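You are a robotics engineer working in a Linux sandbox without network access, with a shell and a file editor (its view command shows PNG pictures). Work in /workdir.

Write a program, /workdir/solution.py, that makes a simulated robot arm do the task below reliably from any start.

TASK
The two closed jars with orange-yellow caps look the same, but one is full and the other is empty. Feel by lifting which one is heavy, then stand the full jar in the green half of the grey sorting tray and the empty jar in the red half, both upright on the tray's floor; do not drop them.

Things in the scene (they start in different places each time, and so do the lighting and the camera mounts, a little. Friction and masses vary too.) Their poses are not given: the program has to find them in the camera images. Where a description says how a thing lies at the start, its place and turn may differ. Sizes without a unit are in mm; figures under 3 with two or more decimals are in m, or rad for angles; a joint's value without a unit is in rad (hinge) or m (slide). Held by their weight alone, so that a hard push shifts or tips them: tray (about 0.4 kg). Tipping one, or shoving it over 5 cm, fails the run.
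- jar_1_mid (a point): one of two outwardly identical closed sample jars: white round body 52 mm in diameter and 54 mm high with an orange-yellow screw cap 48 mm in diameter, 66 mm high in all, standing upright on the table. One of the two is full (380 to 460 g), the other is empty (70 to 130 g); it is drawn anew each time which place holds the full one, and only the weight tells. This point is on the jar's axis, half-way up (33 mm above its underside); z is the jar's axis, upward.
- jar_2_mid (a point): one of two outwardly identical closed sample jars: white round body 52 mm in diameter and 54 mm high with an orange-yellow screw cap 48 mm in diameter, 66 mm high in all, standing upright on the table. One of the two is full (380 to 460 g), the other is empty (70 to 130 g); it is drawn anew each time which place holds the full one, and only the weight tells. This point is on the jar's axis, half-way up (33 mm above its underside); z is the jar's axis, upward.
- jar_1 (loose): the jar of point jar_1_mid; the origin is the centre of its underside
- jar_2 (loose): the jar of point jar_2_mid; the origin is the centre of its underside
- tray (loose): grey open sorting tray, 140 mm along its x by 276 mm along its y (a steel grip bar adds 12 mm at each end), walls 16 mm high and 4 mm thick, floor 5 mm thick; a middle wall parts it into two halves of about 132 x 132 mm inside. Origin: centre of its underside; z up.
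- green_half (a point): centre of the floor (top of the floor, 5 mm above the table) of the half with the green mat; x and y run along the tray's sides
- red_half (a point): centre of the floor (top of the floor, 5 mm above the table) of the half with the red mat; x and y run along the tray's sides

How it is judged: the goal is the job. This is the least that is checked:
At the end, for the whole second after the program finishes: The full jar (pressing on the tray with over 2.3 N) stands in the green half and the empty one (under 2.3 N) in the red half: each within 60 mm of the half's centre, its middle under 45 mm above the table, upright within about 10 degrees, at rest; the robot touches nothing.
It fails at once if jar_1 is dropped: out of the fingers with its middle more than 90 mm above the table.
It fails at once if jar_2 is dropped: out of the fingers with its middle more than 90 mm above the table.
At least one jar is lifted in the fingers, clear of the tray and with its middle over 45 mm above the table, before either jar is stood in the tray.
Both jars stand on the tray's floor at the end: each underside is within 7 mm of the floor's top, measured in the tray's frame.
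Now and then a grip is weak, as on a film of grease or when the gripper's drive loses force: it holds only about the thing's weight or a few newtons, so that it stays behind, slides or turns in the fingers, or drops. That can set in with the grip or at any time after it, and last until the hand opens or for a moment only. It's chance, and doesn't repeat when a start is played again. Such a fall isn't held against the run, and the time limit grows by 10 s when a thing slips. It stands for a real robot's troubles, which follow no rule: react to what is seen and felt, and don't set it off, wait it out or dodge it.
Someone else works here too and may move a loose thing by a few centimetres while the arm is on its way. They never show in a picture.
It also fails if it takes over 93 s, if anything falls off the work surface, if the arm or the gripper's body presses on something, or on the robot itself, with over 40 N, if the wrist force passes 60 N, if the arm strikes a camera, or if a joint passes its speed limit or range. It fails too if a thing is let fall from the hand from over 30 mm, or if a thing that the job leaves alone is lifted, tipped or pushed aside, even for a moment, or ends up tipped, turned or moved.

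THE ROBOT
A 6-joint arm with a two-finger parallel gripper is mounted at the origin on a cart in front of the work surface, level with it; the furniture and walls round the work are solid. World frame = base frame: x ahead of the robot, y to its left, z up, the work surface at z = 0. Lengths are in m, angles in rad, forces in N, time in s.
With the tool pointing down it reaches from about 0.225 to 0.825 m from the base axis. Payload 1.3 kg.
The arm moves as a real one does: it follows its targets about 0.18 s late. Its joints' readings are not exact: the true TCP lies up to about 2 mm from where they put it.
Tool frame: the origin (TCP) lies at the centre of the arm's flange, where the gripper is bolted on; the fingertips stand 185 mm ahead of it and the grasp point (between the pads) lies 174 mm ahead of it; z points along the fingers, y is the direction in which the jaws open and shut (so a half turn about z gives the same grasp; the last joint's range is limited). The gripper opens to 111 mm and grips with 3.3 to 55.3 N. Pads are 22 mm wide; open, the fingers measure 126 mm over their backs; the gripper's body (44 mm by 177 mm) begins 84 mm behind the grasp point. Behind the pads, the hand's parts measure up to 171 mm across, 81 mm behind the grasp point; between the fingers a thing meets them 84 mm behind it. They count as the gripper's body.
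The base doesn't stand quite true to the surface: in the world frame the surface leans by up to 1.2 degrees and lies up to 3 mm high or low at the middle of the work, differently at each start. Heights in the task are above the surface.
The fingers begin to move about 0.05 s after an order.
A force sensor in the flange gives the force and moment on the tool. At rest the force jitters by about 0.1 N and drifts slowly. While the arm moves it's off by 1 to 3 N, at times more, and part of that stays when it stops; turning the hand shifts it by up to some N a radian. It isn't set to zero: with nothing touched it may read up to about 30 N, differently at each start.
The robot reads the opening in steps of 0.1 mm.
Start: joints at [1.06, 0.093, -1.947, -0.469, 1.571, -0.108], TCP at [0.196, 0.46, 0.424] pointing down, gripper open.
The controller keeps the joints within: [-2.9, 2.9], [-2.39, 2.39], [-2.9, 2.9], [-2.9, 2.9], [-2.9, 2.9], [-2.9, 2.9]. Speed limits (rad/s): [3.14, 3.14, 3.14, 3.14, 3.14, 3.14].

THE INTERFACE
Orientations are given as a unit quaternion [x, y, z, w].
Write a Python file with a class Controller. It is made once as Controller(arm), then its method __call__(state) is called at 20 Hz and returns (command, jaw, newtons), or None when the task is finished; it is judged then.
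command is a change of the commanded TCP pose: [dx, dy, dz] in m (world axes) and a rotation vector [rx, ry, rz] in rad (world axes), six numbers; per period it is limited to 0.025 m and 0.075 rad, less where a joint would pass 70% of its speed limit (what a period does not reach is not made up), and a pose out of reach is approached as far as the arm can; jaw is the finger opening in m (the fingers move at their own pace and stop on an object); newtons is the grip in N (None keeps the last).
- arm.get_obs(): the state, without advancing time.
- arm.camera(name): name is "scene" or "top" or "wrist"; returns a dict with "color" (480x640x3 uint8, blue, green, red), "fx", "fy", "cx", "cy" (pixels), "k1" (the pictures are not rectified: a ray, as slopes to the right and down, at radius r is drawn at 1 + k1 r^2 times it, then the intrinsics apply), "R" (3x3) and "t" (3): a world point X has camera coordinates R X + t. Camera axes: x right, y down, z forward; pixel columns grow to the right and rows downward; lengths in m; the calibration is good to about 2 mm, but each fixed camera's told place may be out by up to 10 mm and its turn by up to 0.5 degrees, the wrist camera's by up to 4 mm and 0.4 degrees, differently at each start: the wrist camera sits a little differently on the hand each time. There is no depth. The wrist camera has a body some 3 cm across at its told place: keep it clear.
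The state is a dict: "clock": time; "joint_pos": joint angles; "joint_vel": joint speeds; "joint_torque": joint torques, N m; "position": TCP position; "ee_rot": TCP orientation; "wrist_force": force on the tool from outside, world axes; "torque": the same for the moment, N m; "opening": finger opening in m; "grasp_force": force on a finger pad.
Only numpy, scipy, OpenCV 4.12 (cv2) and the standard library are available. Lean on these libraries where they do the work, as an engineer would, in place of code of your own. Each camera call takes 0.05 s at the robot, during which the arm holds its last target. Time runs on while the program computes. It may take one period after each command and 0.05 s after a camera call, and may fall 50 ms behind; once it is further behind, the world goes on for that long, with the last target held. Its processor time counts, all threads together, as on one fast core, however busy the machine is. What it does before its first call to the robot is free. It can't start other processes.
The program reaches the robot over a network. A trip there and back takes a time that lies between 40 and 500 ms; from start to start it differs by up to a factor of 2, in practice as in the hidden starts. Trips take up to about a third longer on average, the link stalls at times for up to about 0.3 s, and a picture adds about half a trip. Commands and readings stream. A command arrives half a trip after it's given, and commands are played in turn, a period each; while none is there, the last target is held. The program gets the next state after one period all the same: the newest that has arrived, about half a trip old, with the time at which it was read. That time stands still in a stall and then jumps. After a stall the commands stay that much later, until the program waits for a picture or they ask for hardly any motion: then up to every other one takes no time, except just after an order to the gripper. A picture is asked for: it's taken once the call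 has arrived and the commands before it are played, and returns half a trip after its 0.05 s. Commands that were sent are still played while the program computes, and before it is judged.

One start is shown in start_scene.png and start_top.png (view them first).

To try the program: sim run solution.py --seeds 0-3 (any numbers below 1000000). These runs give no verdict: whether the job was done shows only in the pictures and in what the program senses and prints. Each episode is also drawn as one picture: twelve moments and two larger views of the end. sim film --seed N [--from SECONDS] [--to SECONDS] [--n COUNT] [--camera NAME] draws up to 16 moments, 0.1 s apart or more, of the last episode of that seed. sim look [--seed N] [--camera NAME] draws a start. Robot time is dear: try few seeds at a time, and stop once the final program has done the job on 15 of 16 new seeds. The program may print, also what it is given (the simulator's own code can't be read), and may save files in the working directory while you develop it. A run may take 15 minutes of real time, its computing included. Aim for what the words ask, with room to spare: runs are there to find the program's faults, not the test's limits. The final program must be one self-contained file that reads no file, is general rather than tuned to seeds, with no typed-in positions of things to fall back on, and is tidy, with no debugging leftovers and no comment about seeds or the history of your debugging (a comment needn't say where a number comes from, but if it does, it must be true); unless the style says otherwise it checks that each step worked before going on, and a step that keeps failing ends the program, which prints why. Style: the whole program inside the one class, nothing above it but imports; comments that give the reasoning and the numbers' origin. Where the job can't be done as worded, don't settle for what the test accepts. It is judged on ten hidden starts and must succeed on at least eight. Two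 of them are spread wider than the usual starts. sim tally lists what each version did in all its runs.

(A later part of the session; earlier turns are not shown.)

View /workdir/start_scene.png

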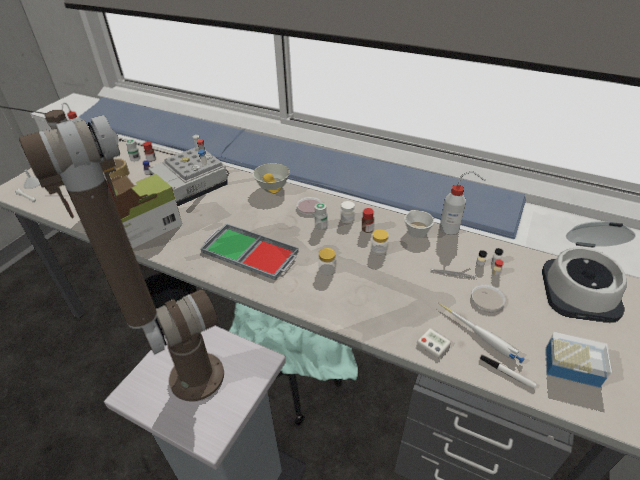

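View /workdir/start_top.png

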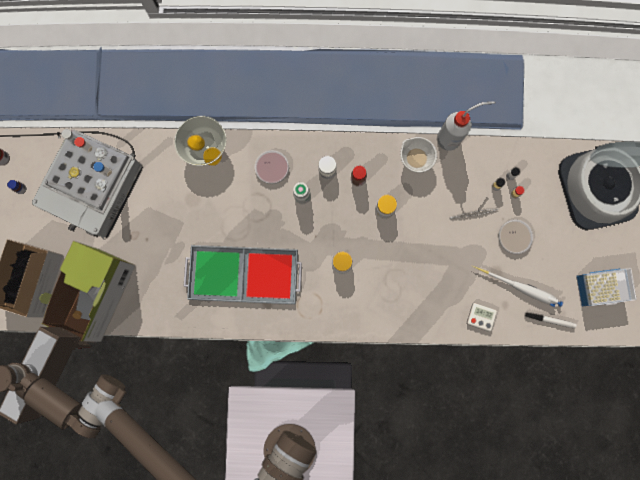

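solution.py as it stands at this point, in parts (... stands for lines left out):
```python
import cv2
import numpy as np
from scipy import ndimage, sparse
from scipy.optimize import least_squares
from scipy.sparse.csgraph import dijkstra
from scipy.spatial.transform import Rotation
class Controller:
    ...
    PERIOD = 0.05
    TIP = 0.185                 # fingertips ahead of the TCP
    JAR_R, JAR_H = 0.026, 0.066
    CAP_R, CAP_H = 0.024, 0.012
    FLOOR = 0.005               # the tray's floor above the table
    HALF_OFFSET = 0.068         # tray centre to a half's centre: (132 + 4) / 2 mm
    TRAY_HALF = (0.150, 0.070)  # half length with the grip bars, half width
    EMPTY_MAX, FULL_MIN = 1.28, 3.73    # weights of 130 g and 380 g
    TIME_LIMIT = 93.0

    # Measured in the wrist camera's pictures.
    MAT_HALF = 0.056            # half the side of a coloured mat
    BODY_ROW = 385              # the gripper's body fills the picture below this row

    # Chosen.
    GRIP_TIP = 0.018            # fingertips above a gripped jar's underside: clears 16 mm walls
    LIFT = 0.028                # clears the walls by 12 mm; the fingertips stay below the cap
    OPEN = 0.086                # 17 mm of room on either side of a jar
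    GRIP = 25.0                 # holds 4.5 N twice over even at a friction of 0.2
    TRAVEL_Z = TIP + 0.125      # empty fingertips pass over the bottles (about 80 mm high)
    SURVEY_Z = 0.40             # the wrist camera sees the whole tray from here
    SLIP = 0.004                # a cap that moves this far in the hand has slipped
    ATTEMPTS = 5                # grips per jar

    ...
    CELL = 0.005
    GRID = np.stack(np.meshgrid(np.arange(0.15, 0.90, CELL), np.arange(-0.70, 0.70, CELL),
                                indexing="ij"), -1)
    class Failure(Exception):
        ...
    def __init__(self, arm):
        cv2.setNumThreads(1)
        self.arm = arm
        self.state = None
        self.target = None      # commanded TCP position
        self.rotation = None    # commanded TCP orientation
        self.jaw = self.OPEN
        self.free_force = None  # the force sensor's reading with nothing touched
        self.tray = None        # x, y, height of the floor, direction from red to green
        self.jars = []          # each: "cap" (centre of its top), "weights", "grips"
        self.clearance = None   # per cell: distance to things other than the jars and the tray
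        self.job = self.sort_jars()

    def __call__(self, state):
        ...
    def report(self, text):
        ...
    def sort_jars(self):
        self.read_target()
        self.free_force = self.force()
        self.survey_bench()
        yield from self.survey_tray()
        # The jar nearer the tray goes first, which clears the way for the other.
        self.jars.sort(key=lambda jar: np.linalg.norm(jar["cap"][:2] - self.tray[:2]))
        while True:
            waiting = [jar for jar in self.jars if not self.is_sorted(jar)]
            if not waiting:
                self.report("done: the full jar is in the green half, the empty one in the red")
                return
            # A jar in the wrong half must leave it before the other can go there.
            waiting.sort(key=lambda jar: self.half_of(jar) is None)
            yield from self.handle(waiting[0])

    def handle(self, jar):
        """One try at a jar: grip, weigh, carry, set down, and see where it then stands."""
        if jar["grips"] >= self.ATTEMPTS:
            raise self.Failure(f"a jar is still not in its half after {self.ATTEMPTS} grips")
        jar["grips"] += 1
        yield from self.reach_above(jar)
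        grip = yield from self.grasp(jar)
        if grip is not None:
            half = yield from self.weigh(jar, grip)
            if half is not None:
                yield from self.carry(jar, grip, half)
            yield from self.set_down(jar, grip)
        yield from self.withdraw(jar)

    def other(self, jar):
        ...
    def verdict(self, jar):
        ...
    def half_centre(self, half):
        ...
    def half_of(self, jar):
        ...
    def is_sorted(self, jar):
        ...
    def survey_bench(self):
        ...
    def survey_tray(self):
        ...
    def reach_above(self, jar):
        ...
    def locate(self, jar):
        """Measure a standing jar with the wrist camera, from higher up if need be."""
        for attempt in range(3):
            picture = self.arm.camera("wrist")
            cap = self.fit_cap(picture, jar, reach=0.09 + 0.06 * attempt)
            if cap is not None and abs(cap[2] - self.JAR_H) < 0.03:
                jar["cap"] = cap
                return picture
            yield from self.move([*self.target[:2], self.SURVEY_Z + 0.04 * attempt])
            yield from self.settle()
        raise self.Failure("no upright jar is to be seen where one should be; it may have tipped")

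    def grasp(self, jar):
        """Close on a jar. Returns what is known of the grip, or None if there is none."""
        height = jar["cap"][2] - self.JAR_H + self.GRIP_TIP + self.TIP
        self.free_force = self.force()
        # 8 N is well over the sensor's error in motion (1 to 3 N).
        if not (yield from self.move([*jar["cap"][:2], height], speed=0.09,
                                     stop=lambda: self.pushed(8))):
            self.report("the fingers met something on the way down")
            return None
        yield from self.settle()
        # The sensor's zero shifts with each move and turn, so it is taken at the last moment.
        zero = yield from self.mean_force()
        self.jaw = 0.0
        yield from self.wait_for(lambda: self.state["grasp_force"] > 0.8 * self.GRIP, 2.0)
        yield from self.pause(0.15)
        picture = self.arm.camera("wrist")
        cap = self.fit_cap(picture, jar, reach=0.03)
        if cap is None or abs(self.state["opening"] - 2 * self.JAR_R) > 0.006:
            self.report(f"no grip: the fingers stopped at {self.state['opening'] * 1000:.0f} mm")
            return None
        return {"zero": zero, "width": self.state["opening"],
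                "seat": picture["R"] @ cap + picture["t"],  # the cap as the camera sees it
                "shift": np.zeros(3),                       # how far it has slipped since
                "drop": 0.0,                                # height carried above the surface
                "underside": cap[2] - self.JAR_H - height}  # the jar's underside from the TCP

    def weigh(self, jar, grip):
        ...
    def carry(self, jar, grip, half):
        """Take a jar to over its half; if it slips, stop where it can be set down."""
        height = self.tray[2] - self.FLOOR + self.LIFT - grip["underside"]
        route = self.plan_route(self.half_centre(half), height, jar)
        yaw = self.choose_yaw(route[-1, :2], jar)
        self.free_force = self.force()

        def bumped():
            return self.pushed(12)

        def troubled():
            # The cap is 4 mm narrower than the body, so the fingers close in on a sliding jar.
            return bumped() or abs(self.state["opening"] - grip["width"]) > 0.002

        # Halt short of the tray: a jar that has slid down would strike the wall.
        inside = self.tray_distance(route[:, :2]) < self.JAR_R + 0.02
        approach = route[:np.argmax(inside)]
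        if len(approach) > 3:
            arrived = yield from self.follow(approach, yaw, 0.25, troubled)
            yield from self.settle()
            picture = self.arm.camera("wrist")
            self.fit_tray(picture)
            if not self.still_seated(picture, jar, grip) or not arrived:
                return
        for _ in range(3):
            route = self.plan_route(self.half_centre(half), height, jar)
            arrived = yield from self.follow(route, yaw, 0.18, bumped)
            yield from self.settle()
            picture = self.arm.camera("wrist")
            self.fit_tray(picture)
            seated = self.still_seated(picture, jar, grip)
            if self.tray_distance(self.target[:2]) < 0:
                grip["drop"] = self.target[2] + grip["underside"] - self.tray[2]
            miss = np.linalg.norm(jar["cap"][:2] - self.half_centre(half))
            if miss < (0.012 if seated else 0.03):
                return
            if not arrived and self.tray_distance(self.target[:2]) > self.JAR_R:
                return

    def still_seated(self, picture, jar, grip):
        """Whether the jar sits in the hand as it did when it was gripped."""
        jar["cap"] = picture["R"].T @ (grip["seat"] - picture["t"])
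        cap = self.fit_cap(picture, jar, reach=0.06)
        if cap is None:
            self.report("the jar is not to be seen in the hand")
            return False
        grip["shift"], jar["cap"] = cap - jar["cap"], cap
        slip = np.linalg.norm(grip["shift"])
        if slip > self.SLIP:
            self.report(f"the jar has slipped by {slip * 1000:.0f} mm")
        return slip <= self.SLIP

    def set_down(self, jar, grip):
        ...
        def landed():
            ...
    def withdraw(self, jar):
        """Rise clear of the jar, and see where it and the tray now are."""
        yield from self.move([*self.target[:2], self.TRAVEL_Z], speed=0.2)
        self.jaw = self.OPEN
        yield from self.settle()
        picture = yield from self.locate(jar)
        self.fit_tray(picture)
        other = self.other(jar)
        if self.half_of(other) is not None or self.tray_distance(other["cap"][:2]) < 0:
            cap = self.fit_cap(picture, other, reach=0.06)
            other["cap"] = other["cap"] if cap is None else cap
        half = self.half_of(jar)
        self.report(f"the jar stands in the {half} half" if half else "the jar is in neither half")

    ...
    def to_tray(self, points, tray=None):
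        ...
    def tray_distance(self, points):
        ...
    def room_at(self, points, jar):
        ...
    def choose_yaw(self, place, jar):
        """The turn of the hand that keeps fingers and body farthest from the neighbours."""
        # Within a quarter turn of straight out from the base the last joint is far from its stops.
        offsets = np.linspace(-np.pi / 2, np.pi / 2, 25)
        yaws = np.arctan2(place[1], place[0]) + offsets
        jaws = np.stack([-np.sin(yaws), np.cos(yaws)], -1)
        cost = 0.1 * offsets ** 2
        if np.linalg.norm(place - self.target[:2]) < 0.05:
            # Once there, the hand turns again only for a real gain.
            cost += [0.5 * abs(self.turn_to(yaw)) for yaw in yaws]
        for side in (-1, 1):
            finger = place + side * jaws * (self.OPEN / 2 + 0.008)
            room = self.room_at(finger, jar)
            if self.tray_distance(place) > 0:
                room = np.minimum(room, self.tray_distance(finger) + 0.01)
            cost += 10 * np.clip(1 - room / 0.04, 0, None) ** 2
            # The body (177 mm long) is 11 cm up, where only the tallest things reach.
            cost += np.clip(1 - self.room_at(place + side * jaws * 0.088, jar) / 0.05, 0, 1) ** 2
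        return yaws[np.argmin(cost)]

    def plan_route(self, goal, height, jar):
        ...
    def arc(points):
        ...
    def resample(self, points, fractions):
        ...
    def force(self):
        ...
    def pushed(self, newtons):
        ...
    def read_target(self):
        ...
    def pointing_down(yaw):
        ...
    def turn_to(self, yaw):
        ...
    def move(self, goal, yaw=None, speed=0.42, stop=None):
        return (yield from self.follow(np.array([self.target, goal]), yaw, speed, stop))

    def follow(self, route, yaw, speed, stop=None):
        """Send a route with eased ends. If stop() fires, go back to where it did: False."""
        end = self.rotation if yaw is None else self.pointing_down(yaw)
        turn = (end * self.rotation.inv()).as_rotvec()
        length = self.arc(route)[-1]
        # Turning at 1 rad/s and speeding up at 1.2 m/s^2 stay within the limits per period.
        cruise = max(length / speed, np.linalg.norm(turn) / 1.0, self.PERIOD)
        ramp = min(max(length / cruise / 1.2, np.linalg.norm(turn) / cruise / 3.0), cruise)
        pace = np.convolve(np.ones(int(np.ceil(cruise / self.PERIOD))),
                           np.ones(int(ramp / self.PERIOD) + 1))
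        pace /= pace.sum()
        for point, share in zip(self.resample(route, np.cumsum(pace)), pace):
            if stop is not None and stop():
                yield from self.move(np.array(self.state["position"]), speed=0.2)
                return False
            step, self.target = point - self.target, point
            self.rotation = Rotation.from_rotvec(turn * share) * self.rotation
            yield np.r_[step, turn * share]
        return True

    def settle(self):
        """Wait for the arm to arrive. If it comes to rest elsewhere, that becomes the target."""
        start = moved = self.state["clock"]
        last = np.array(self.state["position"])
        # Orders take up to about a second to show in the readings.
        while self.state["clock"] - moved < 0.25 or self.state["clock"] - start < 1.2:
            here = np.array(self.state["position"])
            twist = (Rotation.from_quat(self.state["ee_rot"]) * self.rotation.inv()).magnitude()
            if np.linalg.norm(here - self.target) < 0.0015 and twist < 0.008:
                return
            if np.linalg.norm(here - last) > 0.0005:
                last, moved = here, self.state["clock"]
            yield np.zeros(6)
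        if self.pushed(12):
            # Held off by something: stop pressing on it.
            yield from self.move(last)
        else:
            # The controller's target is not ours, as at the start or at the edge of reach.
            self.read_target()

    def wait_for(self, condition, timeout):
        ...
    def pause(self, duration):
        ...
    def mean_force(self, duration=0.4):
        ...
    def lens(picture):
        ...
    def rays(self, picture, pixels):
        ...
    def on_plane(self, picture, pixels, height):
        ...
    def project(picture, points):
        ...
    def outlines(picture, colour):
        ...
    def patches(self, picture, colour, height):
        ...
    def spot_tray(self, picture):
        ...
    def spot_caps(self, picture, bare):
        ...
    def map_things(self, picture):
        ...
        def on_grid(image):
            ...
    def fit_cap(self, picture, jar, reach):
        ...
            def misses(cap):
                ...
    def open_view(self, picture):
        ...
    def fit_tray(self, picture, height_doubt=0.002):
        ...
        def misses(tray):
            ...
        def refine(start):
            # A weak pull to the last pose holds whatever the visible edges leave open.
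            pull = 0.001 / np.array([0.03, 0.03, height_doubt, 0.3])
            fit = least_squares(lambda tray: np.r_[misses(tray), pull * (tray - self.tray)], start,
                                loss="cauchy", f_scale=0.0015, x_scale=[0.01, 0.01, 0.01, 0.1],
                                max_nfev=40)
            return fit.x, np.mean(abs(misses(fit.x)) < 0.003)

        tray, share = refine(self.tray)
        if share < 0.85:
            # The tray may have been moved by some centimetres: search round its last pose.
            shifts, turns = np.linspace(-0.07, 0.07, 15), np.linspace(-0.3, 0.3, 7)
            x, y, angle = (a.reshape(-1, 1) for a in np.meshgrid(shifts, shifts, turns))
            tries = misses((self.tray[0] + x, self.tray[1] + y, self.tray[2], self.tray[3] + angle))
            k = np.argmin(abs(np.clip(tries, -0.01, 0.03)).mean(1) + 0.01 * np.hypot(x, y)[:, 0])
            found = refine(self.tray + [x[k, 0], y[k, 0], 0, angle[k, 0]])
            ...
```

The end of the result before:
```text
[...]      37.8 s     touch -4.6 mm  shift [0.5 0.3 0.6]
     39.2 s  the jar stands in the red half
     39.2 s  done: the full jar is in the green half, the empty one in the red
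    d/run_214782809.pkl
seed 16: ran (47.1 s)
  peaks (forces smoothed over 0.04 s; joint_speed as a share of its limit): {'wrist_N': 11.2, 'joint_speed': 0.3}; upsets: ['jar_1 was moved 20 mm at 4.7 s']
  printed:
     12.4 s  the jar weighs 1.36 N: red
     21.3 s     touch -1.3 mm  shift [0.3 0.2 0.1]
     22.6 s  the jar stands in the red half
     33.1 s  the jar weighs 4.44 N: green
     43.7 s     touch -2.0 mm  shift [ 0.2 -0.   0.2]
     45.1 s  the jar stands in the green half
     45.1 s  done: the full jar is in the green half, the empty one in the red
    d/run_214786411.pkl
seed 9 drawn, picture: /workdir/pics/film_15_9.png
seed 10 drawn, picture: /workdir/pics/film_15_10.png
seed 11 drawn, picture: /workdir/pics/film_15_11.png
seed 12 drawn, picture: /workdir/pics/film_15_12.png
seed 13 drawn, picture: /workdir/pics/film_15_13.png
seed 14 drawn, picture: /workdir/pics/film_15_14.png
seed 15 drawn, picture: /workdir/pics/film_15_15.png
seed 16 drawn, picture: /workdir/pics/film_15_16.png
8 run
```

```bash
cd /workdir; python3 - <<'E'
s=open('solution.py').read()
def rep(a,b):
    global s
    assert s.count(a)==1,a
    s=s.replace(a,b)
rep("""    GRIP_TIP = 0.018            # fingertips above a gripped jar's underside: clears 16 mm walls
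    LIFT = 0.028                # clears the walls by 12 mm; the fingertips stay below the cap
""","""    GRIP_TIP = 0.015            # fingertips above a gripped jar's underside: a deep grip
    LIFT = 0.026                # clears the walls by 10 mm; the fingertips stay below the cap
""")
rep("""        return (yield from self.follow(np.array([self.target, goal]), yaw, speed, stop))
""","""        \"\"\"Go in a straight line. If stop() fires, go back to where it did and return False.\"\"\"
        arrived = yield from self.follow(np.array([self.target, goal]), yaw, speed, stop)
        if not arrived:
            yield from self.move(self.state["position"], speed=0.2)
        return arrived
""")
rep("""Send a route with eased ends. If stop() fires, go back to where it did: False.""","""Send a route with eased ends. If stop() fires, halt and return False.""")
rep("""                yield from self.move(np.array(self.state["position"]), speed=0.2)
                return False""","""                return False""")
rep("""            return bumped() or abs(self.state["opening"] - grip["width"]) > 0.002
""","""            return (bumped() or abs(self.state["opening"] - grip["width"]) > 0.0015
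                    or self.state["grasp_force"] < 0.75 * self.GRIP)
""")
rep("approach, yaw, 0.25, troubled","approach, yaw, 0.2, troubled")
open('solution.py','w').write(s)
E
cat > inj.py <<'E'

_C=Controller
class Controller(_C):
    n=0
    def weigh(s,j,g):
        s.n+=1
        if MODE=='wrong' and s.n==1:
            g=g; z=g['zero'].copy(); 
            h=yield from super().weigh(j,g)
            j['weights'][-1]=3.2 if h=='red' else 1.8
            s.report('INJECT wrong weight'); return s.verdict(j)
        return (yield from super().weigh(j,g))
    def carry(s,j,g,h):
        if MODE=='wrong': s.tray=s.tray+[.025,-.025,0,.15]; s.report('INJECT tray error')
        done=j.get('inj'); j['inj']=1; k=None; p0=s.target.copy(); D=s.tray_distance(p0[:2])
        for c in super().carry(j,g,h):
            if not done and MODE!='wrong':
                d=s.tray_distance(s.target[:2])
                if k is None and (d<D*.7 if MODE.startswith('mid') else d<0.01): k=0; s.report('INJECT slip')
                if k is not None:
                    k+=1
                    s.jaw=0.053 if (k<6 or MODE.endswith('long')) else 0.
            yield c
E
cat > gi.sh <<'E'
(cat solution.py; echo "VERB=0;MODE='$2'"; cat tail.py inj.py) > dbg_$2.py; sim run dbg_$2.py --seeds $1
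E
sh gi.sh 5 mid; sh gi.sh 12 midlong; sh gi.sh 3 wall; sh gi.sh 4 wrong
```

```text
seed 5: ran (75.46 s)
  peaks (forces smoothed over 0.04 s; joint_speed as a share of its limit): {'wrist_N': 14.2, 'joint_speed': 0.51}
  printed:
     13.0 s  the jar weighs 4.67 N: green
     14.0 s  INJECT slip
     15.7 s  the jar has slipped by 32 mm
     17.4 s     touch -5.7 mm  shift [  2.8  -0.7 -31.7]
     19.3 s  the jar is in neither half
     26.3 s  the jar weighs 4.55 N: green
     36.0 s     touch -1.7 mm  shift [0.2 0.1 0.4]
     37.4 s  the jar stands in the green half
     48.2 s  the jar weighs 1.37 N: red
     49.4 s  INJECT slip
     51.1 s  the jar has slipped by 29 mm
     52.8 s     touch -2.8 mm  shift [  1.1  -0.8 -28.7]
     55.0 s  the jar is in neither half
     62.1 s  the jar weighs 1.74 N: red
     72.0 s     touch -5.9 mm  shift [0.4 0.3 0.4]
     73.4 s  the jar stands in the red half
     73.4 s  done: the full jar is in the green half, the empty one in the red
    d/run_214926233.pkl
seed 5 drawn, picture: /workdir/pics/film_16_5.png
1 run
seed 12: ran (86.1 s)
  peaks (forces smoothed over 0.04 s; joint_speed as a share of its limit): {'wrist_N': 8.91, 'joint_speed': 0.38}
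  printed:
     11.9 s  the jar weighs 1.12 N: red
     13.0 s  INJECT slip
     14.2 s  the jar has slipped by 30 mm
     17.3 s     touch -12.0 mm  shift [-11.9   2.4 -27. ]
     18.8 s  the jar is in neither half
     25.3 s  the jar has slipped by 26 mm
     28.6 s     touch -12.0 mm  shift [ -1.5  -0.1 -26.3]
     30.1 s  the jar is in neither half
     37.0 s  the jar weighs 1.35 N: red
     45.3 s     touch -2.1 mm  shift [0.3 0.2 0.3]
     46.6 s  the jar stands in the red half
     56.2 s  the jar weighs 4.55 N: green
     57.3 s  INJECT slip
     58.5 s  the jar has slipped by 38 mm
     62.6 s     touch -12.0 mm  shift [ 24.6  -5.  -27.9]
     64.6 s  the jar is in neither half
     72.7 s  the jar weighs 4.49 N: green
     82.8 s     touch -3.5 mm  shift [0.1 0.  0.1]
     84.2 s  the jar stands in the green half
     84.2 s  done: the full jar is in the green half, the empty one in the red
    d/run_214997730.pkl
seed 12 drawn, picture: /workdir/pics/film_17_12.png
1 run
seed 3: ran (40.81 s)
  peaks (forces smoothed over 0.04 s; joint_speed as a share of its limit): {'wrist_N': 9.75, 'joint_speed': 1.08}; upsets: ['jar_1 was moved 25 mm at 4.3 s']
  printed:
     10.5 s  the jar weighs 1.70 N: red
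     12.7 s  INJECT slip
     13.8 s  the jar has slipped by 17 mm
     17.3 s     touch -5.1 mm  shift [ -7.4  -4.9 -14.8]
     18.5 s  the jar stands in the red half
     27.7 s  the jar weighs 4.73 N: green
     32.7 s  INJECT slip
     33.8 s  the jar is not to be seen in the hand
     33.8 s     touch +22.6 mm  shift [ 0.1 -0.2 -0.1]
    Stopped at 39.3 s: no upright jar is to be seen where one should be; it may have tipped
    d/run_215039234.pkl
seed 3 drawn, picture: /workdir/pics/film_18_3.png
1 run
seed 4: ran (72.53 s)
  peaks (forces smoothed over 0.04 s; joint_speed as a share of its limit): {'wrist_N': 9.29, 'joint_speed': 0.33}
  printed:
     10.7 s  the jar weighs 1.22 N: red
     10.7 s  INJECT wrong weight
     10.7 s  INJECT tray error
     19.6 s     touch -2.5 mm  shift [0.2 0.  0.2]
     20.9 s  the jar stands in the green half
     29.4 s  the jar weighs 4.96 N: green
     32.9 s     touch -0.1 mm  shift [-0.   0.  -0.1]
     34.3 s  the jar is in neither half
     42.9 s  the jar weighs 1.57 N: red
     42.9 s  INJECT tray error
     49.9 s     touch -2.5 mm  shift [0.3 0.  0.1]
     51.2 s  the jar stands in the red half
     59.5 s  the jar weighs 3.94 N: green
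     59.5 s  INJECT tray error
     69.4 s     touch -2.5 mm  shift [0.2 0.1 0.3]
     70.8 s  the jar stands in the green half
     70.8 s  done: the full jar is in the green half, the empty one in the red
    d/run_215102282.pkl
seed 4 drawn, picture: /workdir/pics/film_19_4.png
1 run
```

```bash
cd /workdir; python3 - <<'E'
import pickle,numpy as np
np.set_printoptions(precision=2,suppress=True,linewidth=190)
log,pics=pickle.load(open('d/run_215039234.pkl','rb'))
v=np.array([abs(s['joint_vel']).max() for s,_,_ in log]);k=v.argmax();print(log[k][0]['clock'],v[k])
for s,p,j in log:
  if 32.4<s['clock']<34.6 or 12.6<s['clock']<13.8: print('%.2f'%s['clock'],p*1000,(s['position']-p)*1000,s['wrist_force'],'%.1f %.1f'%(s['opening']*1000,s['grasp_force']),j,s['joint_vel'])
E
sim film --seed 3 --from 32.6 --to 35.6 --n 16 --camera wrist
```

View /workdir/pics/film_18_3.png

```text
33.1583 2.0410837033226374
12.62 [519.09  89.64 224.96] [ -5.65 -25.55  -0.4 ] [ 2.58 -0.58 -1.79] 50.9 25.0 0.0 [ 0.    0.    0.    0.   -0.01  0.  ]
12.67 [519.7   98.41 225.1 ] [ -6.26 -34.29  -0.56] [ 2.08 -0.56 -1.77] 50.9 24.9 0.0 [ 0.  0.  0.  0. -0.  0.]
12.72 [519.93 107.19 225.25] [ -6.48 -43.1   -0.71] [ 1.99 -0.62 -1.72] 50.9 25.0 0.053 [-0.  0. -0. -0.  0. -0.]
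12.77 [519.99 115.97 225.4 ] [ -6.42 -51.82  -0.92] [ 1.92 -0.93 -1.38] 50.9 25.0 0.053 [ 0.01  0.01  0.03  0.03 -0.01 -0.  ]
12.82 [520.   124.76 225.54] [ -5.8  -60.21  -1.11] [ 1.64 -0.75 -1.74] 50.9 24.9 0.053 [ 0.02  0.02  0.06  0.04 -0.01  0.11]
12.88 [520.   133.54 225.69] [ -4.24 -68.01  -1.18] [ 1.92 -1.05 -1.84] 50.9 24.9 0.053 [ 0.04  0.05  0.12  0.06 -0.01  0.19]
12.92 [520.01 142.33 225.83] [ -2.88 -74.14  -1.18] [ 4.39 -2.83 -1.96] 50.9 25.0 0.053 [ 0.26  0.05  0.14  0.07 -0.62  0.21]
12.97 [520.04 151.11 225.98] [ -1.8  -75.99  -1.04] [ 4.52 -1.11 -1.33] 50.9 24.9 0.0 [0.3  0.05 0.13 0.07 0.36 0.23]
12.99 [520.18 159.9  226.13] [ -1.5  -80.36  -1.12] [ 2.9   0.11 -0.95] 51.5 1.5 0.0 [0.33 0.05 0.13 0.08 0.22 0.25]
13.07 [520.59 168.67 226.27] [ -1.06 -75.8   -0.75] [ 2.75  0.32 -1.68] 52.7 2.1 0.0 [ 0.35  0.04  0.13  0.12 -0.47  0.36]
13.11 [521.46 177.41 226.42] [ -1.45 -77.56  -0.56] [ 1.92 -2.77 -0.8 ] 52.9 0.5 0.0 [ 0.31  0.04  0.13  0.07 -0.11  0.32]
13.16 [522.89 186.08 226.57] [ -2.47 -78.31  -0.64] [ 2.65 -0.51 -1.02] 52.9 0.2 0.0 [0.29 0.05 0.12 0.08 0.13 0.29]
13.21 [524.09 191.81 226.67] [ -3.41 -75.89  -0.68] [ 1.3  -0.05 -0.3 ] 52.9 0.2 0.0 [ 0.35  0.05  0.13  0.07 -0.35  0.32]
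13.25 [524.72 194.67 226.72] [ -3.88 -71.72  -0.28] [ 0.07 -2.4   2.41] 52.0 15.4 0.0 [ 0.31  0.03  0.13 -0.   -0.02  0.26]
13.32 [524.72 194.67 226.72] [ -3.14 -58.62   1.15] [ 1.49 -2.56  4.57] 51.6 24.8 0.0 [0.32 0.04 0.16 0.08 0.01 0.11]
13.36 [524.72 194.67 226.72] [ -2.85 -52.88   1.72] [ 2.42 -2.76  5.4 ] 51.6 24.7 0.0 [ 0.32  0.05  0.17  0.08 -0.03  0.28]
13.40 [524.72 194.67 226.72] [ -2.46 -45.62   2.19] [ 1.18 -3.07  5.01] 51.6 24.8 0.0 [0.32 0.06 0.18 0.11 0.02 0.3 ]
13.47 [524.72 194.67 226.72] [ -2.71 -33.14   0.42] [ 4.01 -1.   -1.59] 51.6 24.6 0.0 [0.34 0.12 0.14 0.19 0.2  0.3 ]
13.52 [524.72 194.67 226.72] [ -3.25 -23.55  -1.05] [ 1.4  -0.94 -3.78] 51.6 24.6 0.0 [ 0.36  0.1   0.19  0.11 -0.13  0.32]
13.56 [524.72 194.67 226.72] [ -3.08 -15.55  -0.82] [ 1.48 -1.62 -3.84] 51.6 24.6 0.0 [ 0.34  0.07  0.21  0.09 -0.1   0.26]
13.61 [524.72 194.67 226.72] [-3.02 -6.54 -0.12] [ 2.08 -0.58 -3.28] 51.6 24.6 0.0 [0.25 0.06 0.16 0.08 0.24 0.19]
13.63 [524.72 194.67 226.72] [-2.94 -3.43  0.04] [ 1.49  2.12 -1.64] 51.6 24.6 0.0 [0.13 0.05 0.12 0.08 0.42 0.2 ]
13.68 [524.72 194.67 226.72] [-2.24 -0.95 -0.07] [ 2.21 -0.78 -1.28] 51.6 24.6 0.0 [ 0.01  0.03  0.07  0.06 -0.15  0.11]
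13.75 [524.72 194.67 226.72] [-1.   -1.04 -0.23] [ 1.37 -1.55 -0.84] 51.6 24.6 0.0 [-0.01  0.02  0.04  0.03 -0.01  0.06]
32.45 [431.06 312.06 227.46] [-7.19 -4.41 -0.05] [ 2.34 -0.89 -4.5 ] 50.5 25.0 0.0 [-0.  0. -0. -0.  0. -0.]
32.48 [438.72 315.58 227.54] [-14.81  -7.98  -0.13] [ 2.35 -0.87 -4.92] 50.5 25.0 0.0 [-0.  0. -0.  0. -0.  0.]
32.52 [446.77 318.12 227.61] [-22.8  -10.6   -0.21] [ 2.03 -1.01 -4.64] 50.5 25.0 0.0 [-0.01  0.   -0.    0.    0.    0.  ]
32.62 [455.04 319.79 227.69] [-30.89 -12.5   -0.29] [ 2.39 -1.13 -4.52] 50.5 25.0 0.0 [-0.01 -0.   -0.    0.    0.    0.  ]
32.67 [463.36 321.19 227.76] [-39.04 -14.03  -0.38] [ 2.09 -1.14 -4.2 ] 50.5 25.0 0.0 [-0.01  0.01  0.02  0.02 -0.   -0.  ]
32.68 [471.63 322.89 227.84] [-47.18 -15.71  -0.48] [ 2.37 -1.04 -3.71] 50.5 25.0 0.053 [-0.01  0.02  0.03  0.03 -0.    0.  ]
32.73 [479.83 324.92 227.92] [-54.4  -17.32  -0.78] [ 1.79 -0.86 -4.24] 50.5 25.0 0.053 [-0.    0.05  0.11  0.08 -0.01  0.  ]
32.81 [488.02 326.96 227.99] [-58.59 -16.93  -1.08] [ 0.9  -0.64 -3.73] 50.5 25.0 0.053 [-0.    0.13  0.28  0.16  0.01 -0.01]
32.83 [496.32 328.5  228.07] [-64.72 -17.23  -1.13] [ 0.79 -0.26 -4.28] 50.5 25.0 0.053 [-0.    0.15  0.33  0.18  0.02 -0.02]
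32.91 [504.71 329.39 228.14] [-65.04 -13.54  -0.8 ] [ 1.74 -1.29 -4.09] 50.5 25.0 0.053 [-0.01  0.18  0.42  0.22  0.02 -0.06]
32.95 [513.14 329.78 228.21] [-68.33 -11.23  -0.72] [ 1.77 -1.91 -4.06] 50.8 8.8 0.0 [-0.02  0.2   0.45  0.24  0.01 -0.07]
32.99 [521.58 329.83 228.29] [-71.03  -8.56   0.31] [ 1.06 -2.52 -1.62] 52.1 0.0 0.0 [-0.03  0.17  0.5   0.18  0.   -0.07]
33.06 [530.02 329.64 228.36] [-70.76  -4.15   1.68] [ 0.59 -0.46  0.21] 52.8 2.4 0.0 [-0.    0.19  0.37  0.24 -0.14  0.46]
33.10 [538.46 329.26 228.44] [-74.58  -2.15   0.96] [-3.05 -3.76  1.8 ] 52.9 3.3 0.0 [-0.07  0.18  0.38  0.17  0.04 -1.47]
33.16 [544.07 328.93 228.48] [-71.85  -0.8    0.45] [-0.86 -3.05 -1.49] 52.9 0.0 0.0 [-0.1   0.29  0.57  0.22 -0.14 -2.04]
33.21 [546.88 328.75 228.51] [-65.51   0.79   1.35] [ 0.52 -0.15 -1.63] 52.9 0.0 0.0 [-0.12  0.17  0.49  0.24  0.   -1.37]
33.25 [546.88 328.75 228.51] [-58.17   1.77   2.48] [ 2.94 -0.36  0.36] 51.2 0.0 0.0 [-0.11  0.23  0.53  0.25  0.01  0.71]
33.27 [546.88 328.75 228.51] [-53.85   2.3    2.64] [ 2.89 -0.84  0.58] 48.7 0.0 0.0 [-0.11  0.22  0.49  0.29  0.03 -0.63]
33.31 [546.88 328.75 228.51] [-48.42   2.81   2.5 ] [ 1.87 -1.93  0.53] 44.3 0.0 0.0 [-0.11  0.22  0.48  0.28  0.01  0.2 ]
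33.39 [546.88 328.75 228.51] [-34.83   3.9    2.26] [ 2.43 -1.51  0.22] 31.9 0.0 0.0 [-0.12  0.22  0.49  0.27  0.05 -0.12]
33.42 [546.88 328.75 228.51] [-30.68   4.1    2.34] [ 2.88 -1.41 -0.44] 28.1 0.0 0.0 [-0.12  0.22  0.49  0.26  0.06 -0.12]
33.47 [546.88 328.75 228.51] [-22.58   4.21   2.48] [ 2.68 -1.39  0.31] 20.1 0.0 0.0 [-0.12  0.2   0.45  0.24  0.04 -0.11]
33.55 [546.88 328.75 228.51] [-11.13   3.03   2.65] [ 3.27 -1.43  1.11] 6.9 0.0 0.0 [-0.12  0.13  0.29  0.16  0.01 -0.07]
33.60 [546.88 328.75 228.51] [-6.02  1.2   2.63] [ 3.   -0.51 -0.38] 2.4 0.0 0.0 [-0.13  0.09  0.19  0.12 -0.   -0.03]
33.67 [546.88 328.75 228.51] [-1.7  -1.21  2.  ] [ 4.49 -0.69 -1.73] 0.5 0.0 0.0 [-0.01  0.05  0.08  0.07 -0.52 -0.01]
33.71 [546.88 328.75 228.51] [-0.93 -1.04  1.5 ] [ 3.19  0.38 -0.42] 0.4 0.0 0.0 [-0.    0.04  0.06  0.04  0.34 -0.01]
33.75 [546.88 328.75 230.77] [-0.89 -0.09 -1.15] [ 2.78 -0.44 -0.3 ] 0.4 0.0 0.0 [0.03 0.02 0.03 0.03 0.08 0.  ]
34.17 [546.88 328.75 235.3 ] [-0.06  0.11 -6.64] [ 2.49 -0.58 -0.1 ] 0.4 0.0 0.0 [-0.01  0.   -0.    0.   -0.01  0.  ]
34.24 [546.88 328.75 242.09] [  0.15  -0.24 -13.48] [ 2.58 -0.47 -0.54] 0.4 0.0 0.0 [-0.01 -0.    0.    0.   -0.01  0.  ]
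34.28 [546.88 328.75 251.15] [  0.28  -0.45 -22.53] [ 2.52 -0.46 -0.46] 0.4 0.0 0.0 [-0.01  0.   -0.    0.   -0.    0.  ]
34.33 [546.88 328.75 260.2 ] [  0.43  -0.71 -31.61] [ 3.07 -0.22 -0.18] 0.4 0.0 0.0 [-0.01 -0.   -0.    0.   -0.    0.  ]
34.39 [546.88 328.75 269.25] [  0.6   -0.99 -40.67] [ 2.09 -0.66  0.08] 0.4 0.0 0.0 [-0.01 -0.    0.    0.01 -0.    0.  ]
34.44 [546.88 328.75 278.31] [  0.76  -1.18 -49.83] [ 2.07 -0.62  0.21] 0.4 0.0 0.0 [-0.   -0.    0.01  0.05 -0.02  0.  ]
34.49 [546.88 328.75 287.36] [  0.79  -1.07 -59.17] [ 2.59 -0.59 -0.92] 0.4 0.0 0.0 [ 0.01 -0.    0.02  0.11 -0.02  0.  ]
34.53 [546.88 328.75 296.42] [  0.77  -1.03 -68.56] [ 3.53 -0.05 -0.84] 0.4 0.0 0.0 [-0.01 -0.05  0.01  0.21  0.04  0.  ]
34.58 [546.88 328.75 303.21] [  0.39  -1.36 -73.66] [ 1.97 -1.41 -2.34] 0.4 0.0 0.0 [-0.   -0.17  0.03  0.26 -0.02 -0.  ]
picture: /workdir/pics/part_0_3.png
```

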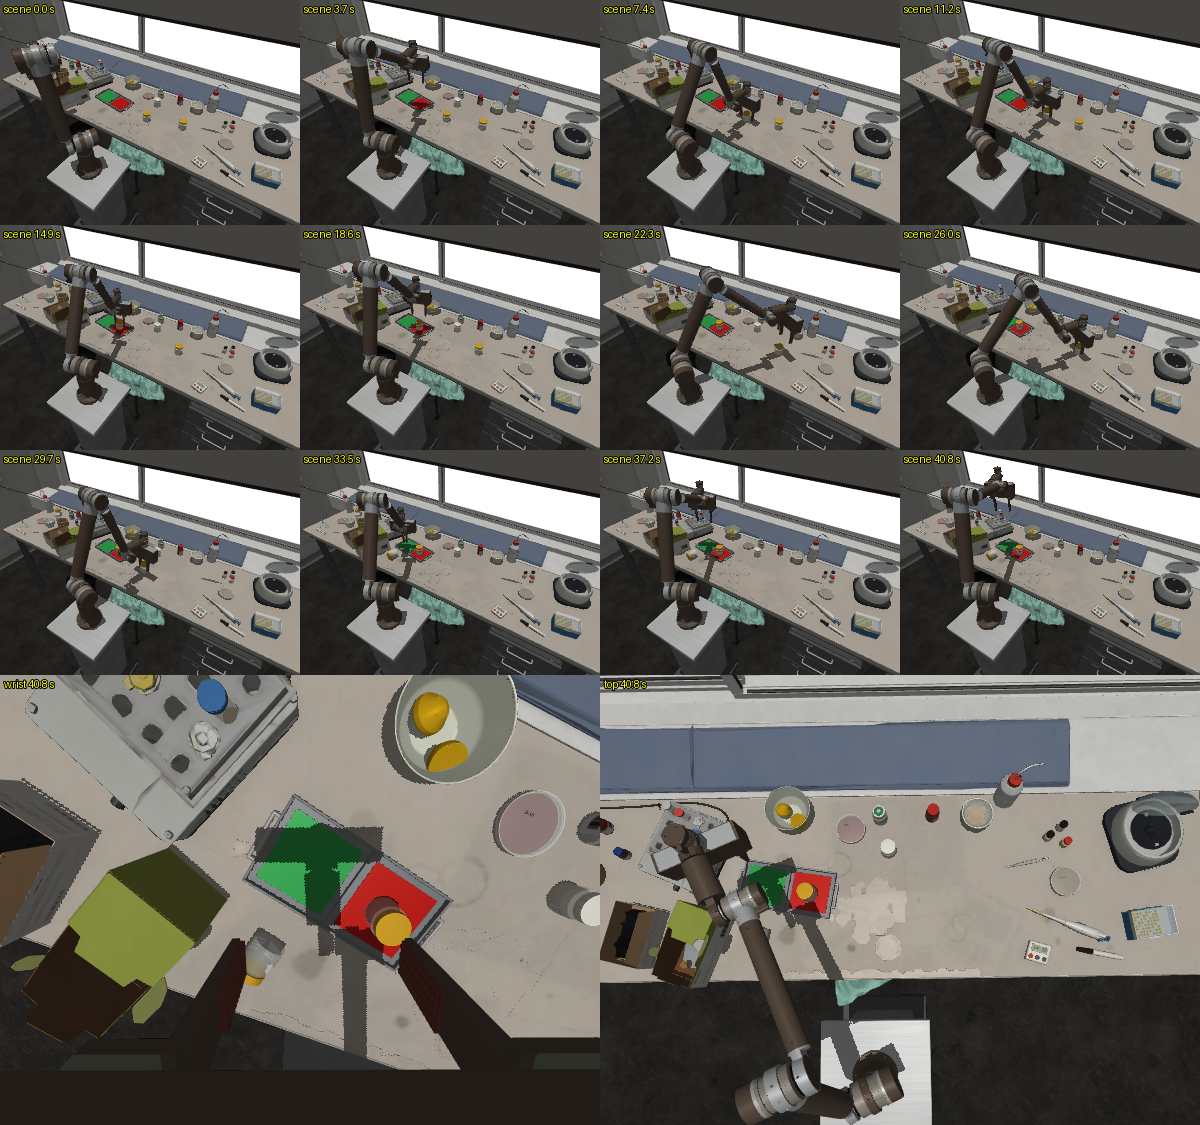

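```bash
cd /workdir; python3 - <<'E'
s=open('solution.py').read()
def rep(a,b):
    global s
    assert s.count(a)==1,a
    s=s.replace(a,b)
rep("    TIME_LIMIT = 93.0\n","")
rep("the gripper's body fills the picture below this row","the gripper's body shows below this row")
rep("""    # Measured in the wrist camera's pictures.
""","""    # Measured in the wrist camera's pictures and calibration.
    CAMERA_AHEAD = 0.083        # the camera's offset along the tool's x axis
""")
rep("""        grip = yield from self.grasp(jar)
""","""        # The closer look may show that the jar is where it belongs after all.
        grip = None if self.is_sorted(jar) else (yield from self.grasp(jar))
""")
rep("""                jar["cap"] = cap
                return picture
""","""                jar["cap"] = cap
                # The other jar shows at the picture's edge at best: only a clear move counts.
                other = self.other(jar)
                cap = self.fit_cap(picture, other, reach=0.06)
                if cap is not None and np.linalg.norm((cap - other["cap"])[:2]) > 0.015:
                    other["cap"] = cap
                return picture
""")
rep("""        other = self.other(jar)
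        if self.half_of(other) is not None or self.tray_distance(other["cap"][:2]) < 0:
            cap = self.fit_cap(picture, other, reach=0.06)
            other["cap"] = other["cap"] if cap is None else cap
""","")
rep("""        yaw = self.choose_yaw(route[-1, :2], jar)
        self.free_force = self.force()
""","""        yaw = self.choose_yaw(route[-1, :2], jar)
""")
rep("""        self.free_force = self.force()
        # 8 N is""","""        # 8 N is""")
rep("""        end = self.rotation if yaw is None""","""        self.free_force = self.force()
        end = self.rotation if yaw is None""")
rep("""        self.read_target()
        self.free_force = self.force()
""","""        self.read_target()
""")
rep("self.free_force = None  # the force sensor's reading with nothing touched","self.free_force = None  # the force reading when the last move began")
rep("""        return yaws[np.argmin(cost)]""","""        # The camera is higher still, and so counts for less.
        camera = place + self.CAMERA_AHEAD * np.stack([np.cos(yaws), np.sin(yaws)], -1)
        cost += 0.3 * np.clip(1 - self.room_at(camera, jar) / 0.035, 0, 1) ** 2
        return yaws[np.argmin(cost)]""")
rep("""            k = np.argmin(abs(np.clip(tries, -0.01, 0.03)).mean(1) + 0.01 * np.hypot(x, y)[:, 0])
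""","""            # Shadows and jars cut edges into a mat, so points inside it are forgiven sooner.
            k = np.argmin(abs(np.clip(tries, -0.01, 0.03)).mean(1) + 0.01 * np.hypot(x, y)[:, 0])
""")
rep("Shadows and jars cut edges into a mat","A jar cuts false edges into a mat")
rep("""        self.jaw = 0.0
""","""        self.jaw = 0.0
        # A grip that stays weak is tried all the same: the lift shows whether it holds.
""")
open('solution.py','w').write(s)
E
python3 off.py >/dev/null && sim run solution.py --seeds 100-107
```

```text
Traceback (most recent call last):
  File "/workdir/off.py", line 23, in <module>
    c.target=j['cap'].copy();y=c.choose_yaw(j['cap'][:2],j);d=np.array([-np.sin(y),np.cos(y),0])
                               ~~~~~~~~~~~~^^^^^^^^^^^^^^^^
  File "/workdir/solution.py", line 368, in choose_yaw
    cost += [0.5 * abs(self.turn_to(yaw)) for yaw in yaws]
                       ~~~~~~~~~~~~^^^^^
  File "/workdir/solution.py", line 438, in turn_to
    return (self.pointing_down(yaw) * self.rotation.inv()).as_rotvec()[2]
                                      ^^^^^^^^^^^^^^^^^
AttributeError: 'NoneType' object has no attribute 'inv'
```

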